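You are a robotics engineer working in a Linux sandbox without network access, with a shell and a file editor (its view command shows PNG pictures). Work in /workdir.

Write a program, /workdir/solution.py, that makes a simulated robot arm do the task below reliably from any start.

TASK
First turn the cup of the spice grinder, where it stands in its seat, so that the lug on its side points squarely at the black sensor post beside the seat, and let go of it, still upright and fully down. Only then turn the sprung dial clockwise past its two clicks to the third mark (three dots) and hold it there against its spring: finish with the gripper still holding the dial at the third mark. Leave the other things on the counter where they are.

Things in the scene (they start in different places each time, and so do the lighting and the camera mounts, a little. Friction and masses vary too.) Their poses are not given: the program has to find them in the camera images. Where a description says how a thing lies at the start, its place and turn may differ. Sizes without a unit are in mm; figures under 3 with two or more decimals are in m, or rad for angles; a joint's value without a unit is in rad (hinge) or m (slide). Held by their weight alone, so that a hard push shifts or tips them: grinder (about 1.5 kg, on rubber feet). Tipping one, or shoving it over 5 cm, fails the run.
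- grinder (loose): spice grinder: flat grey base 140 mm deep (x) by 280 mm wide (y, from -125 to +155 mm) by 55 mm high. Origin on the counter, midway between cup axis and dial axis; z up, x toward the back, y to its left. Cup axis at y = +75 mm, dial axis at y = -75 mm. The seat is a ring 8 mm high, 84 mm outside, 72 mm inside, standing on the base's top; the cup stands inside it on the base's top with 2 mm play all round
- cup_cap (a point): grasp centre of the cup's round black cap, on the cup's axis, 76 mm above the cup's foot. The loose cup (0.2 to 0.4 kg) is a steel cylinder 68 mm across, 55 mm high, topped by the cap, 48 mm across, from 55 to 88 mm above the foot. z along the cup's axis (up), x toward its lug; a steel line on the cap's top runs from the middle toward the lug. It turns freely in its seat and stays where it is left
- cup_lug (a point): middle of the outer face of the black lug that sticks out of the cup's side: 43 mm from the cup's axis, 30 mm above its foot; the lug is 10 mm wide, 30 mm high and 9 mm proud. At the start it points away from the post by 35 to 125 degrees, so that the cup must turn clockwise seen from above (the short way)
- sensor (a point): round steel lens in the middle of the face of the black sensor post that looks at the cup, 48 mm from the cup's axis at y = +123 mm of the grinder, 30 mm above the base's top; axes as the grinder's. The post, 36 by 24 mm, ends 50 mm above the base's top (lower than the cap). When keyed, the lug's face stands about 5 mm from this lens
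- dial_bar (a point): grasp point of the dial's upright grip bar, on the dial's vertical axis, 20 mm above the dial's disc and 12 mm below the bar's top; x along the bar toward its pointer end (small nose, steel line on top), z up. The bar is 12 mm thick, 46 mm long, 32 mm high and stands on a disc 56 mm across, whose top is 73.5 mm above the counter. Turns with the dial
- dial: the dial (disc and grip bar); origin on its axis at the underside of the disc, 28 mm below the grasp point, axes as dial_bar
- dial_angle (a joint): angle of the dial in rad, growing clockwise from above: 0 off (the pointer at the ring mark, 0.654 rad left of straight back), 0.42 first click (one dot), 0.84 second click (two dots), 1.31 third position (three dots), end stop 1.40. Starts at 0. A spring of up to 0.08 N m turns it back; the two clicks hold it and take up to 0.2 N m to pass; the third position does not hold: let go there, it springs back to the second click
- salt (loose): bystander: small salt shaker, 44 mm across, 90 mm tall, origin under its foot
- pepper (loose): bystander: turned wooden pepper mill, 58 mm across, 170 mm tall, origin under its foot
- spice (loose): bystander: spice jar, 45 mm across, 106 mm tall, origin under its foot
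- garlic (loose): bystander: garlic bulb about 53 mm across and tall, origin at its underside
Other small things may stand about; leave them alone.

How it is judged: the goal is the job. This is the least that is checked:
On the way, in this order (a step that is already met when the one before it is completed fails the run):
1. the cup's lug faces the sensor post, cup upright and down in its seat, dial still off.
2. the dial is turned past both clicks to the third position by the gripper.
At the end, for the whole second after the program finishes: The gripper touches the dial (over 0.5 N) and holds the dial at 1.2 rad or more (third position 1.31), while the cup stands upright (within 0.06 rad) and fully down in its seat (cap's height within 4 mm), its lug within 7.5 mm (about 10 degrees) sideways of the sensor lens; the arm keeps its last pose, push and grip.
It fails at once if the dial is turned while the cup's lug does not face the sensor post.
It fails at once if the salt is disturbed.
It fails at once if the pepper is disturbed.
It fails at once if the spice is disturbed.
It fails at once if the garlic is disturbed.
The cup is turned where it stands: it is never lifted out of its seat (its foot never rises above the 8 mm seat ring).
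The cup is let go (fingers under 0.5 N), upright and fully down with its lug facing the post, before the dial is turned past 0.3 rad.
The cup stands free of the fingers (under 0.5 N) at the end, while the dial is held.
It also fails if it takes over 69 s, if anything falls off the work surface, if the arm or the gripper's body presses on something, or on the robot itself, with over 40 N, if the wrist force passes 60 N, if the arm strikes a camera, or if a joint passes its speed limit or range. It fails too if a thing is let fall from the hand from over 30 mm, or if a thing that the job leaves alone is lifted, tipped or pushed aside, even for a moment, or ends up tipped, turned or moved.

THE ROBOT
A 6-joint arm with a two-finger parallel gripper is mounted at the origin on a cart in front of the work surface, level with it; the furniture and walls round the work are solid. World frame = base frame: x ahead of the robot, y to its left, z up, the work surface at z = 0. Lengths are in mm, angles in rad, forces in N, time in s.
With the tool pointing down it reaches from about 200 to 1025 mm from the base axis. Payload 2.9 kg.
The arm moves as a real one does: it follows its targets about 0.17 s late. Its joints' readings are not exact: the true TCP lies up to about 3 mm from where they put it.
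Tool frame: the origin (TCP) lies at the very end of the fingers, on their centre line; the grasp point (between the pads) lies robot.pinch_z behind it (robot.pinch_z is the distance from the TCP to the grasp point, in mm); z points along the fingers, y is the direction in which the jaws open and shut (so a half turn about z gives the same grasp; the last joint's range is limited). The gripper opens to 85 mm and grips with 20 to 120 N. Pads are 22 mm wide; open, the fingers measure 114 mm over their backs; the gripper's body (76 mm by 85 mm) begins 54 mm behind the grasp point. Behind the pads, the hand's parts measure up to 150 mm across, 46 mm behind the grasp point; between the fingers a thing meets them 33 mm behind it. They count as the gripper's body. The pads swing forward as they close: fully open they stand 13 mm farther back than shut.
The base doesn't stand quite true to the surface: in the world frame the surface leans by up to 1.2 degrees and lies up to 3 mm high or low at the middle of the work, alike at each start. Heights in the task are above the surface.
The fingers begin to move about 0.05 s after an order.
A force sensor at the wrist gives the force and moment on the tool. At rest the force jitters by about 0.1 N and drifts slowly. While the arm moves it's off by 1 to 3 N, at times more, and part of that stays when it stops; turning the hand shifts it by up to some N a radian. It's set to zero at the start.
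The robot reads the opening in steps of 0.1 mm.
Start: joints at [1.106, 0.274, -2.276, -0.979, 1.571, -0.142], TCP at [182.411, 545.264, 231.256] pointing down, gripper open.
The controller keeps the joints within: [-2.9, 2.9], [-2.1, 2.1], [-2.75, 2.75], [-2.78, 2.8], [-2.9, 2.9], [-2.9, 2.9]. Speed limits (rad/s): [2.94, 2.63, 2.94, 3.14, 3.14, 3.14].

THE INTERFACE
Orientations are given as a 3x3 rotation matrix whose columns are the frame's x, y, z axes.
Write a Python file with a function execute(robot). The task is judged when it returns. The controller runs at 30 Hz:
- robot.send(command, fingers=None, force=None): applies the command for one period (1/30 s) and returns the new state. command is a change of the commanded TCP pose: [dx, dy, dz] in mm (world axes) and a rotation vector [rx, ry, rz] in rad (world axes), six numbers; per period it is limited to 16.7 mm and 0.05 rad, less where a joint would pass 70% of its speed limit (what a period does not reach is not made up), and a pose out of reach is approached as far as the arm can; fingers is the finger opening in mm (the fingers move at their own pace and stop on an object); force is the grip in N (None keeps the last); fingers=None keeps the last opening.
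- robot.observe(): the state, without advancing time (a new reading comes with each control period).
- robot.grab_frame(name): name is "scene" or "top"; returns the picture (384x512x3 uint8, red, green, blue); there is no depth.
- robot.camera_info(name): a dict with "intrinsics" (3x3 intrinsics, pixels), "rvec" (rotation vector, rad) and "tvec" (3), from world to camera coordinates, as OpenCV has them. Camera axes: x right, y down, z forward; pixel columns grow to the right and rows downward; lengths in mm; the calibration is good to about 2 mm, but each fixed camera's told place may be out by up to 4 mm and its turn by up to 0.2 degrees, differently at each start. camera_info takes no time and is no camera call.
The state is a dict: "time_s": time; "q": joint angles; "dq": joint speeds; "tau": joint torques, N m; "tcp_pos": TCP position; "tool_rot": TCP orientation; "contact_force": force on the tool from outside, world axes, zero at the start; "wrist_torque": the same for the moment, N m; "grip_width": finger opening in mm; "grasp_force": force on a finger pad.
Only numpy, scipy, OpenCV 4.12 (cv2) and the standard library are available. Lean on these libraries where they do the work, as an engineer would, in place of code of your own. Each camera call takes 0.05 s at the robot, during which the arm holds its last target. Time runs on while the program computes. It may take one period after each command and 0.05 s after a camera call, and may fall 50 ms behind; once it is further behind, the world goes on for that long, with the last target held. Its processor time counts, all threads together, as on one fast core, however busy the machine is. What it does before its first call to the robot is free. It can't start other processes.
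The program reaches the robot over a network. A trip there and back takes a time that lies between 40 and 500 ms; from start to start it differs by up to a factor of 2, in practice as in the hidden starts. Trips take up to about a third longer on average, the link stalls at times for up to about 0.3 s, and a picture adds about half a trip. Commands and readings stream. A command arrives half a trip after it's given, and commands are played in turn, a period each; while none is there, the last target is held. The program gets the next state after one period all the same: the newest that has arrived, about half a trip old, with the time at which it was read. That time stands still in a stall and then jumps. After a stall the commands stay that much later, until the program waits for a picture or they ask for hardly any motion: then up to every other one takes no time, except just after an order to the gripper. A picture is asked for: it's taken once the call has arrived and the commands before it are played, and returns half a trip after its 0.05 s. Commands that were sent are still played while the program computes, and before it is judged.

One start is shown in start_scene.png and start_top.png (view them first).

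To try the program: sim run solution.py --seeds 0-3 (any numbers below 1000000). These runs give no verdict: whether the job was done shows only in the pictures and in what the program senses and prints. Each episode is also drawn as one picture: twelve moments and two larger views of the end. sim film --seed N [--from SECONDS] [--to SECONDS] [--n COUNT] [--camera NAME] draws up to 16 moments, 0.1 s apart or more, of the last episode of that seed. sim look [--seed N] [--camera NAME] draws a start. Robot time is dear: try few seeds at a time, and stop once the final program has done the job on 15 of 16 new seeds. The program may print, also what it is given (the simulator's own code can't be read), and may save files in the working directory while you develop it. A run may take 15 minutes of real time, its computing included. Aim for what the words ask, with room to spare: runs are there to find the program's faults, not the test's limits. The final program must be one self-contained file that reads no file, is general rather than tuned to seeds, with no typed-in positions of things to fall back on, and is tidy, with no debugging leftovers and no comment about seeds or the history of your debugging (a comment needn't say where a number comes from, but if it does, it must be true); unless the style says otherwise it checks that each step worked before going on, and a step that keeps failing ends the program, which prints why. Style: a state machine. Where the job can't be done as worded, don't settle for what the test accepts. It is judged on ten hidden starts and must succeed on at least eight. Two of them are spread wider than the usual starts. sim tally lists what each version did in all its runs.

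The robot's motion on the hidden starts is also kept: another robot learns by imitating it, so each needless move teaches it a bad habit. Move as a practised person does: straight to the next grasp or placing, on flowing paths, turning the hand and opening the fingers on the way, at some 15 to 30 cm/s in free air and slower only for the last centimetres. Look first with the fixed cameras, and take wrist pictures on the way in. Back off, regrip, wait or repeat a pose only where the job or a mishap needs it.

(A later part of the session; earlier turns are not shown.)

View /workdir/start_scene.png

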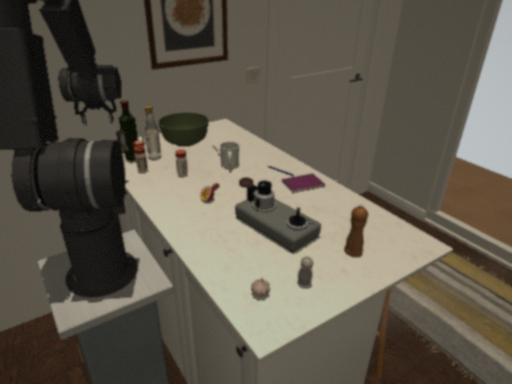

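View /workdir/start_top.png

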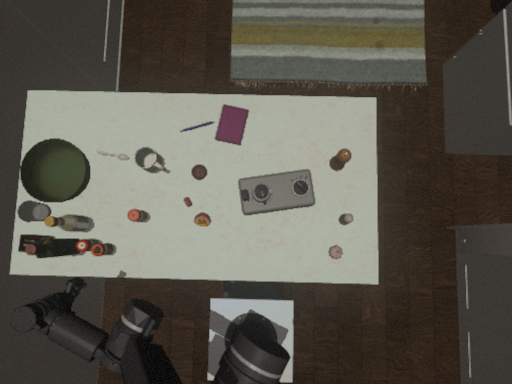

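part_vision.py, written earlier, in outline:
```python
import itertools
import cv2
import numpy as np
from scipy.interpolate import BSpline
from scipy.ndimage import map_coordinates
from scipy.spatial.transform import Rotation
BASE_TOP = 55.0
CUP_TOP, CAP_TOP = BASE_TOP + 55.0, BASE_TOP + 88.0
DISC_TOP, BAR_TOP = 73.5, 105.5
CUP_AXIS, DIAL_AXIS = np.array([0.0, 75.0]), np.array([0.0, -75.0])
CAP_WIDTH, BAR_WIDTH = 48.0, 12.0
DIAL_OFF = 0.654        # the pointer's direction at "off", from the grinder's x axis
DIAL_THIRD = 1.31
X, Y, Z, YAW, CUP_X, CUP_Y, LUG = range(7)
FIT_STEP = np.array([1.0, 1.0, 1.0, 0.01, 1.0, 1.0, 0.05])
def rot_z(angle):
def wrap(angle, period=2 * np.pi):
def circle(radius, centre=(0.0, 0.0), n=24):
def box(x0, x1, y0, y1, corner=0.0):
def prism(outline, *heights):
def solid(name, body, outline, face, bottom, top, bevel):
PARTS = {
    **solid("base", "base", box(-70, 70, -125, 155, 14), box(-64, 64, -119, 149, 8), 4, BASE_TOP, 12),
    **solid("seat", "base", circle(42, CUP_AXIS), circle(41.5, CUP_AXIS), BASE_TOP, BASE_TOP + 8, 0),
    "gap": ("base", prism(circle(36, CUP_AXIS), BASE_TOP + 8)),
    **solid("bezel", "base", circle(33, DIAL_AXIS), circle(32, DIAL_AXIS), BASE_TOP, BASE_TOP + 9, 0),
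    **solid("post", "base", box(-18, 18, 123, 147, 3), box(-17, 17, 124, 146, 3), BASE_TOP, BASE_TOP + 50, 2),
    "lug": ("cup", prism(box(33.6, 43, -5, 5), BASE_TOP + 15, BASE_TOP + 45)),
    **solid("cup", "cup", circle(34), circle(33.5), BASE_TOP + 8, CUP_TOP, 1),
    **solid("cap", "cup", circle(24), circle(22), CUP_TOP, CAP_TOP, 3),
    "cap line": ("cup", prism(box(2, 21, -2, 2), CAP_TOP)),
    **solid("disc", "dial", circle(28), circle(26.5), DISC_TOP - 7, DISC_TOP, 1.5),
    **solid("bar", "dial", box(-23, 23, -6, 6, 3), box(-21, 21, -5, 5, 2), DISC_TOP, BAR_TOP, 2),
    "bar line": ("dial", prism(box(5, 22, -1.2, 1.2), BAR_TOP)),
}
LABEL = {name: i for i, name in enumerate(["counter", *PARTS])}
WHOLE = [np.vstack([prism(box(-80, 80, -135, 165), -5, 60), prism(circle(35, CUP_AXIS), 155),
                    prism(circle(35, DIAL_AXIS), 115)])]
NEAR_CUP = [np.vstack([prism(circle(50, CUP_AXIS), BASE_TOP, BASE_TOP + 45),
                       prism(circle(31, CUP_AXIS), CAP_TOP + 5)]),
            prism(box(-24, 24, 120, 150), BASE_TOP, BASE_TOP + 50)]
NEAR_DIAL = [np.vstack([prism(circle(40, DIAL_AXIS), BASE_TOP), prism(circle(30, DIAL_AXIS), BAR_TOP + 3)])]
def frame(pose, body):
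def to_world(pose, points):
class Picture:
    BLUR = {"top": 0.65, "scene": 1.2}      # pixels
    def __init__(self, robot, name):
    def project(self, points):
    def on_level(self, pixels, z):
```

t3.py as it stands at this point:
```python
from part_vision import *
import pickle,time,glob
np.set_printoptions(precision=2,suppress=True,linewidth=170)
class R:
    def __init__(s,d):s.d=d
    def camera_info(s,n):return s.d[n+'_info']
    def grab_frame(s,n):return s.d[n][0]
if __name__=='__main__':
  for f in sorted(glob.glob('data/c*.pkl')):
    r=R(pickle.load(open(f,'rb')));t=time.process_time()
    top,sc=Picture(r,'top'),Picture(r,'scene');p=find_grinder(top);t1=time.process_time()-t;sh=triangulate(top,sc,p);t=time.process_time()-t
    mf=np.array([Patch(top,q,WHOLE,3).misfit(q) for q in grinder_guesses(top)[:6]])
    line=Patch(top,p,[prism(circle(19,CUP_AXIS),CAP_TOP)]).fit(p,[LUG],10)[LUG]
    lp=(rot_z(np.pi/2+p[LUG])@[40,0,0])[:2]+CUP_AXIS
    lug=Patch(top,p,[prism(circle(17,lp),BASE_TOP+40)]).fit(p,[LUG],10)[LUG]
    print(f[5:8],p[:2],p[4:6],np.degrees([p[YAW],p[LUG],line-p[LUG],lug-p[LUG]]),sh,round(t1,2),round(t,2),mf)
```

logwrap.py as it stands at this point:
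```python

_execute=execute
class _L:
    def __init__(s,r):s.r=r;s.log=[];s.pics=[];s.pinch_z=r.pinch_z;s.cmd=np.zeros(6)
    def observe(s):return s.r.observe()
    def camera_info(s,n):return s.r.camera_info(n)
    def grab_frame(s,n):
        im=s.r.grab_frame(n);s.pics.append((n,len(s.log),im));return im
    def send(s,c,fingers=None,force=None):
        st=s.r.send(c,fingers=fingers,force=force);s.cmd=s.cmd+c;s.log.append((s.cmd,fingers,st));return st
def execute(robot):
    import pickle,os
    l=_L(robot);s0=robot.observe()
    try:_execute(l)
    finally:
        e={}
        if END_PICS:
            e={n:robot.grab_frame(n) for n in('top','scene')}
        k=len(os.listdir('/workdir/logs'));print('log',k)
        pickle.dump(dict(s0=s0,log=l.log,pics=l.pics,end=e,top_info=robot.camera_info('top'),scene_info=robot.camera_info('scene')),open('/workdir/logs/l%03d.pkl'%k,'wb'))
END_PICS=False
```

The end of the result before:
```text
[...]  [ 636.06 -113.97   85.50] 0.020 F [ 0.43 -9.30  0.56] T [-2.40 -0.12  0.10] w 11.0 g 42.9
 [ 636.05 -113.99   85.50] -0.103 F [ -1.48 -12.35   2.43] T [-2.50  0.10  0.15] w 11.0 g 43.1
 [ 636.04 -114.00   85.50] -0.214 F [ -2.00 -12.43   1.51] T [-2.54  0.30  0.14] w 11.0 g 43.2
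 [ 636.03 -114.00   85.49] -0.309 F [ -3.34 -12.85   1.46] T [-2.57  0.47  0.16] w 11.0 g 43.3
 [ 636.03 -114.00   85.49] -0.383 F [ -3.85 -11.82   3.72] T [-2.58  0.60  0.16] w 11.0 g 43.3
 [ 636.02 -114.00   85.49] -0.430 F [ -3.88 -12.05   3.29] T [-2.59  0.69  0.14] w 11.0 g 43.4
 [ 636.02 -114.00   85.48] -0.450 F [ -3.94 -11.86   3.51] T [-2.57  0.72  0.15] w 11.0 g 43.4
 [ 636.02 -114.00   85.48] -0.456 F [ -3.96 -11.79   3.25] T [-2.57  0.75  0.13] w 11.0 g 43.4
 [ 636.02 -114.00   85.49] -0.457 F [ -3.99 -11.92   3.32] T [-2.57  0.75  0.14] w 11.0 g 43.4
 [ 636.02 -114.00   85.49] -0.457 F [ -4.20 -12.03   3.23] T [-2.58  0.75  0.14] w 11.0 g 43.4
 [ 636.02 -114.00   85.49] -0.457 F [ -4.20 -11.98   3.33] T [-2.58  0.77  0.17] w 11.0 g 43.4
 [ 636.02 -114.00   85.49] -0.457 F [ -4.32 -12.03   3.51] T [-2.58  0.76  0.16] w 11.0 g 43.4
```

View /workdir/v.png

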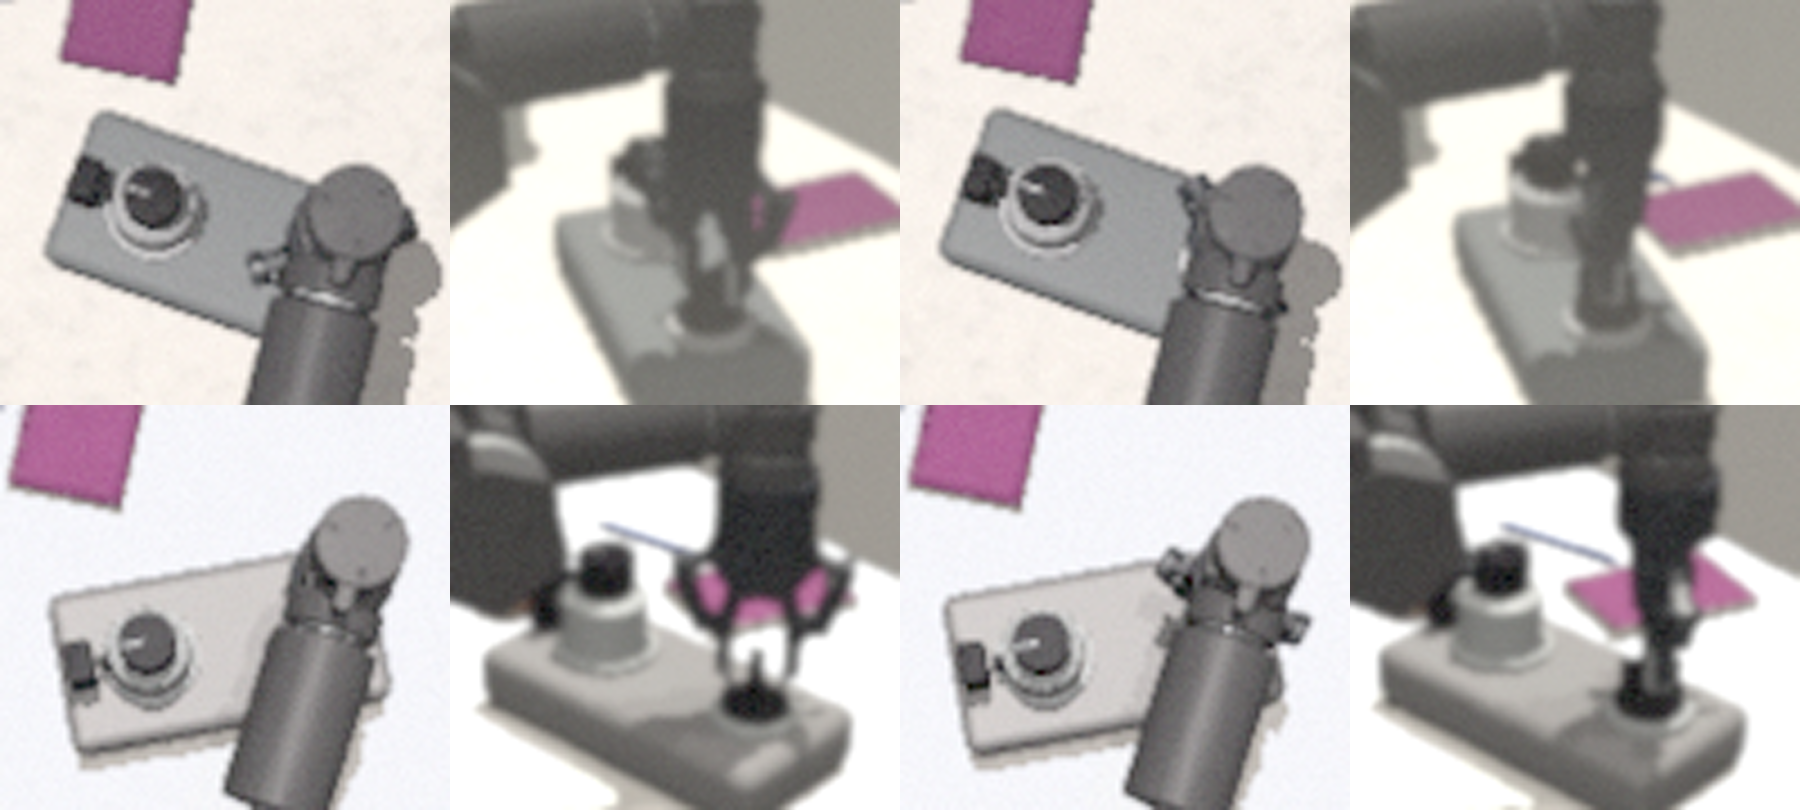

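```bash
cd /workdir; cat > an.py <<'E'
from part_vision import *
import pickle,sys
from t3 import R
from scipy.optimize import least_squares
np.set_printoptions(precision=2,suppress=True,linewidth=170)
END=[prism(box(-80,80,15,165),-5,60)]+NEAR_CUP
def disc(top,tcp,h,r=41):
    c=tcp+[0,0,h];a=np.linspace(0,2*np.pi,72,endpoint=False);rr=np.arange(-16,16.1,.5)
    pts=c+np.stack([np.outer(np.cos(a),r+rr),np.outer(np.sin(a),r+rr),np.zeros((72,len(rr)))],-1)
    return map_coordinates(top.grey,top.project(pts.reshape(-1,3)).T[::-1],order=1).reshape(72,-1)
ims=[]
for k in sys.argv[1:]:
    d=pickle.load(open('logs/l%03d.pkl'%int(k),'rb'))
    pic=lambda n,im:Picture(R({n+'_info':d[n+'_info'],n:[im]}),n)
    top=pic('top',d['pics'][0][2]);p=find_grinder(top);sh=triangulate(top,pic('scene',d['pics'][1][2]),p)
    print(k,p[:2],p[4:6],np.degrees(p[[YAW,LUG]]),sh,'cap',frame(p,'cup')[1][:2],'dial',frame(p,'dial')[1][:2])
    for n,i,im in d['pics'][2:]:
        t=pic(n,im);st=d['log'][min(i+1,len(d['log'])-1)][2]
        if n=='top':
            q=p.copy();q[LUG]=0
            q=Patch(t,q,END).fit(q,[X,Y,YAW],8);q=Patch(t,q,END).fit(q,[X,Y,YAW,CUP_X,CUP_Y,LUG],8)
            print('   ',q[:2]-p[:2],q[4:6],np.degrees([q[YAW]-p[YAW],q[LUG]]),'cap',frame(q,'cup')[1][:2],'dial',frame(q,'dial')[1][:2],'tcp',st['tcp_pos'])
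        c=t.project(st['tcp_pos'][None]+[0,0,200])[0].astype(int);S=6
        v=cv2.resize((255*(im[c[1]-50:c[1]+70,c[0]-35:c[0]+35,::-1]/210).clip(0,1)**.7).astype(np.uint8),None,fx=S,fy=S,interpolation=cv2.INTER_CUBIC)
        for h in (0,100,200,250,300,350):
            u=(t.project(st['tcp_pos'][None]+st['tool_rot']@[0,0,-h])[0]-c+[35.5,50.5])*S
            cv2.circle(v,tuple(u.astype(int).tolist()),2,(0,0,255),-1)
        ims.append(v)
cv2.imwrite('v.png',np.vstack([np.hstack(ims[i:i+4]) for i in range(0,len(ims),4)]))
E
python3 an.py 0 1
```

View /workdir/v.png

```text
0 [606.77   3.24] [-0.92  0.68] [-20.02 102.56] [-0.28  0.44  0.42] cap [631.82  74.66] dial [581.09 -67.22]
    [-1.02  0.07] [-0.14  0.3 ] [0.42 2.65] cap [630.87  74.29] dial [580.59 -67.34] tcp [580.58 -66.16  84.73]
    [0.53 4.85] [ 0.08 -0.27] [0.26 0.87] cap [632.65  78.39] dial [581.95 -62.5 ] tcp [580.43 -67.24  84.82]
1 [624.08 -42.  ] [0.67 0.71] [ 10.94 117.77] [-2.47  2.16  0.75] cap [610.38  32.47] dial [ 638.31 -115.64]
    [-0.32  0.25] [0.39 2.49] [-0.02  3.52] cap [609.47  34.41] dial [ 637.96 -115.39] tcp [ 636.21 -113.16   85.41]
    [-1.03  5.43] [0.32 2.66] [0.05 1.66] cap [608.56  39.73] dial [ 637.34 -110.2 ] tcp [ 636.02 -114.     85.49]
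```

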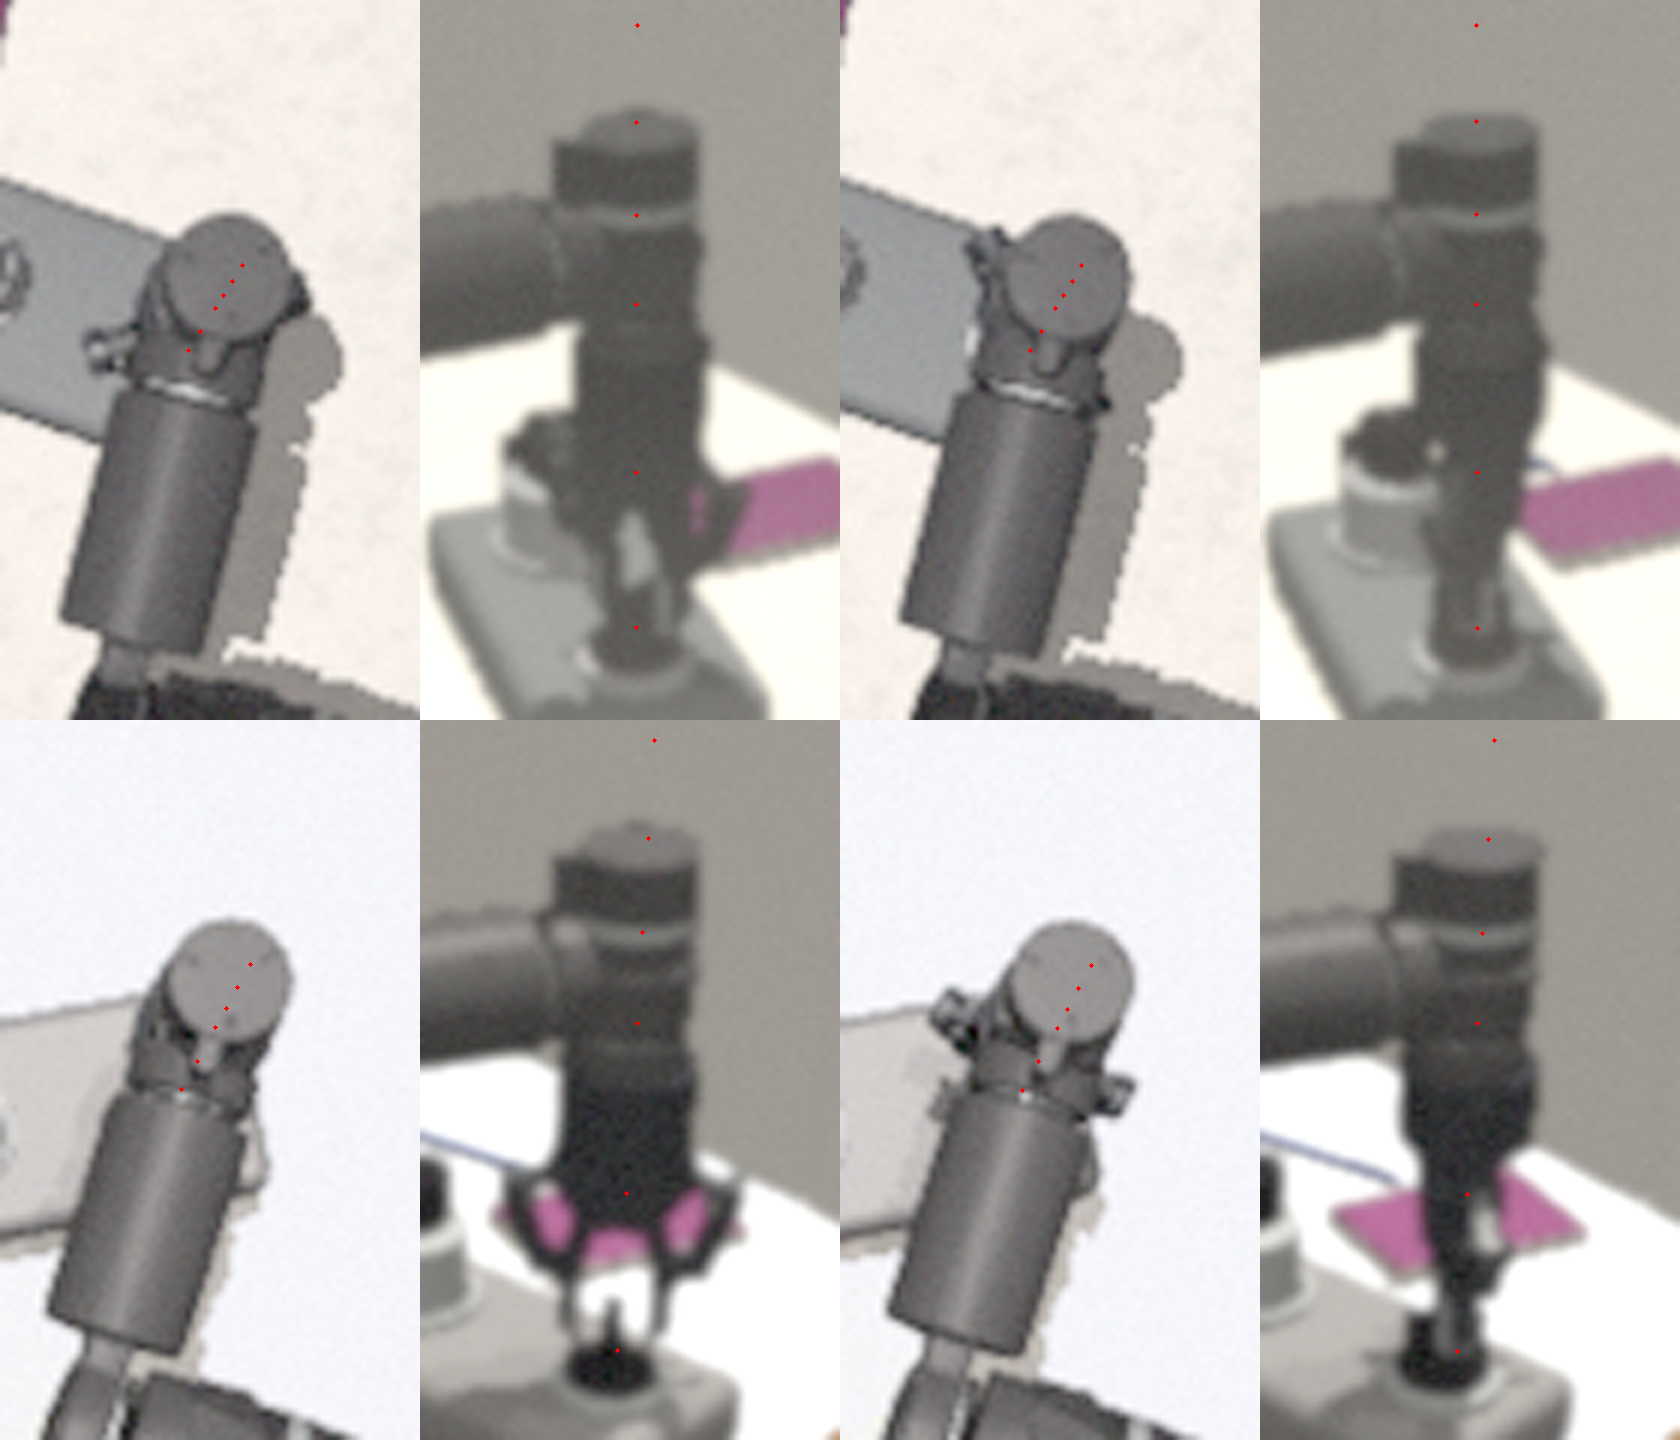

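```bash
cd /workdir; python3 - <<'E'
s=open('part_motion.py').read()
s=s[:s.index('def execute')]+'''
def wig(a,name,amp):
    p0=a.pos.copy();R=hand_rotation(a.yaw)
    for ax in (1,0):
        out=[]
        for i,u in enumerate(np.interp(np.arange(110),[0,22,66,88,110],[0,1,-1,0,0])):
            a.step(p0+R[:,ax]*amp*u);s=a.state
            if i%6==0:out.append('%.1f:%.1f/%.0f'%((s['tcp_pos']-p0)@R[:,ax],s['contact_force']@R[:,ax],s['contact_force'][2]))
        print(name,'xy'[ax],' '.join(out))
def execute(robot):
    a=Arm(robot)
    top,sc=Picture(robot,'top'),Picture(robot,'scene');p=find_grinder(top);sh=triangulate(top,sc,p)
    print(p.round(2),sh.round(2))
    P=p.copy();P[:3]+=sh+[-4.5,-2,0]
    cup=frame(P,'cup')[1];dial=frame(P,'dial')[1]
    yd=P[YAW]+DIAL_OFF
    y0=min(yd+P[LUG],2.5)
    up=lambda q,z:q+[0,0,z]
    a.glide([np.r_[cup[:2],215],up(cup,165),up(cup,120)],y0,fingers=lambda q:72)
    a.wait(20);print(a.state['contact_force']@hand_rotation(a.yaw))
    a.wait(20,fingers=0,force=25)
    wig(a,'cup',4)
    for u in np.linspace(0,1,70):a.step(yaw=y0-P[LUG]*ease(u))
    a.wait(10)
    a.wait(10,fingers=70)
    a.glide([up(cup,172),up(dial,172),up(dial,120),up(dial,84)],yd,fingers=lambda q:70 if np.linalg.norm((q-cup)[:2])<50 else 36)
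    a.wait(10)
    Picture(robot,'top');Picture(robot,'scene');print(a.state['contact_force']@hand_rotation(a.yaw))
    a.wait(20,fingers=0,force=40)
    wig(a,'dial',2)
    for u in np.linspace(0,1,60):a.step(yaw=yd-1.31*ease(u))
    a.wait(20);print(a.state['contact_force']@hand_rotation(a.yaw))
    Picture(robot,'top');Picture(robot,'scene')
'''
open('probe_m.py','w').write(s)
E
cat part_vision.py probe_m.py logwrap.py > probe.py; sim run probe.py --seeds 2-3; python3 an.py 2 3
```

```text
seed 2: ran (30.12 s, 0.17 s of it while the program computed)
  peaks (forces smoothed over 0.04 s; joint_speed as a share of its limit): {'wrist_N': 26.44, 'joint_speed': 0.35}
  printed:
    [ 4.5418e+02  5.5760e+01  0.0000e+00 -2.9000e-01 -5.8000e-01 -7.8000e-01
      6.2000e-01] [-2.63  1.67  0.3 ]
    [-0.31776787  0.58353226 -0.24225929]
    cup y 0.4:0.4/4 0.3:1.9/5 0.4:-0.2/3 0.8:-1.2/2 1.2:-2.6/15 1.9:-5.7/20 1.9:-5.7/20 1.9:-5.6/20 1.9:-5.9/20 1.9:-5.9/20 2.0:-3.2/12 1.5:2.8/8 0.4:3.0/9 0.1:4.0/8 0.1:3.8/8 0.1:4.0/8 0.1:4.2/8 0.1:4.1/9 0.1:4.0/8
    cup x -0.7:-0.2/8 -0.7:-0.4/8 -0.7:-0.2/9 -0.5:-5.7/19 -0.1:-4.9/23 0.7:-5.7/19 0.7:-5.6/19 0.7:-5.7/19 0.7:-5.9/19 0.7:-5.8/18 0.4:2.2/8 -0.7:3.1/9 -1.8:2.6/9 -2.1:3.2/10 -2.1:3.2/10 -2.1:3.2/10 -2.1:3.2/10 -2.1:3.5/10 -2.1:3.2/10
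    [0.03200952 0.70848109 0.32108104]
    dial y 2.0:-10.4/7 2.0:-10.5/7 2.0:-10.3/7 2.0:-10.8/7 2.4:-11.2/7 2.8:-12.5/7 2.8:-13.0/7 2.8:-13.0/7 2.8:-13.1/7 2.8:-13.1/7 2.9:-8.9/2 2.9:-8.8/2 2.9:-8.7/2 2.9:-8.9/2 2.9:-8.7/2 2.9:-8.6/2 2.9:-8.8/2 2.9:-8.7/2 2.9:-8.5/2
    dial x 5.7:3.2/2 5.7:3.0/2 5.7:3.1/2 5.7:2.9/2 5.6:6.1/13 5.5:7.9/21 5.5:8.2/21 5.5:8.1/21 5.5:8.0/21 5.6:6.5/16 5.6:4.4/8 5.6:4.0/6 5.6:4.0/6 5.6:4.1/6 5.6:4.0/7 5.6:4.0/6 5.6:5.4/12 5.6:5.6/12 5.6:5.5/12
    [  3.12253206  14.89686628 -11.08548018]
    log 2
seed 3: ran (31.05 s, 0.15 s of it while the program computed)
  peaks (forces smoothed over 0.04 s; joint_speed as a share of its limit): {'wrist_N': 32.06, 'joint_speed': 0.31}
  printed:
    [ 5.5115e+02 -8.0790e+01  0.0000e+00  6.0000e-02  1.0000e-01  1.6000e-01
      9.0000e-01] [-1.49  1.21  0.3 ]
    [ 0.05298315 -0.50057036  0.15227355]
    cup y 0.7:2.6/4 0.7:2.6/4 0.7:2.8/4 0.7:2.6/4 0.9:1.4/11 1.6:-4.9/22 1.8:-6.0/26 1.8:-6.1/26 1.8:-6.3/26 1.7:-4.0/25 1.1:3.5/21 0.5:9.3/19 0.0:15.2/17 -0.2:17.1/16 -0.2:17.1/16 -0.2:17.0/16 -0.2:17.0/17 0.1:13.3/16 0.1:13.4/16
    cup x 0.2:0.6/16 0.2:0.6/16 0.2:0.7/17 0.2:0.6/16 0.2:0.4/17 0.6:-1.3/16 0.7:-2.0/16 0.7:-2.1/16 0.7:-2.1/16 0.7:-2.1/16 -0.0:1.7/17 -0.6:4.8/20 -1.2:8.4/25 -1.4:9.5/28 -1.4:9.5/27 -1.4:9.6/27 -1.4:9.6/27 -1.4:9.7/27 -1.4:9.6/27
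    [-0.18678983  0.55107842  0.81738587]
    dial y -0.1:-2.2/6 -0.1:-2.2/6 -0.1:-2.1/7 -0.1:-2.3/7 -0.1:-3.6/7 -0.0:-5.9/6 -0.0:-5.9/6 -0.0:-5.8/6 -0.0:-6.0/6 -0.0:-6.0/7 -0.1:-1.7/1 -0.4:4.3/-2 -0.7:6.3/-2 -0.9:6.9/-2 -0.9:6.7/-1 -0.9:6.7/-2 -0.9:6.7/-1 -0.9:6.8/-1 -0.9:6.9/-1
    dial x -0.4:2.3/-1 -0.4:2.2/-1 -0.4:2.4/-1 -0.4:2.4/-1 -0.4:2.4/-1 -0.4:2.5/-2 -0.4:2.4/-1 -0.4:2.6/-1 -0.4:2.4/-1 -0.4:2.4/-1 -0.4:3.6/-1 -0.6:7.0/-0 -0.8:8.2/1 -0.9:7.7/1 -0.9:7.7/1 -0.9:7.7/1 -0.9:7.7/1 -0.9:7.7/1 -0.9:7.8/1
    [-2.19200021 -8.77070257 -1.19391859]
    log 3
seed 2 drawn, picture: /workdir/pics/film_16_2.png
seed 3 drawn, picture: /workdir/pics/film_16_3.png
2 run
2 [454.18  55.76] [-0.58 -0.78] [-16.88  35.26] [-2.63  1.67  0.3 ] cap [475.18 126.94] dial [432.4  -16.01]
    [-0.36 -0.06] [-1.05 -2.33] [0.47 2.93] cap [473.35 125.7 ] dial [432.62 -16.25] tcp [431.69 -16.19  85.96]
    [-1.39  2.33] [-0.81 -1.92] [-0.41  4.65] cap [473.74 128.1 ] dial [430.49 -13.53] tcp [431.2  -18.33  86.03]
3 [551.15 -80.79] [0.1  0.16] [ 3.43 51.31] [-1.49  1.21  0.3 ] cap [546.75  -5.76] dial [ 555.64 -155.65]
    [-0.74 -0.62] [0.68 0.08] [-0.17  2.65] cap [546.82  -6.41] dial [ 554.68 -156.29] tcp [ 549.8  -156.24   84.76]
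    [-1.04 -5.68] [ 0.62 -0.04] [-0.43  2.34] cap [546.81 -11.57] dial [ 554.05 -161.36] tcp [ 548.58 -156.66   84.88]
```

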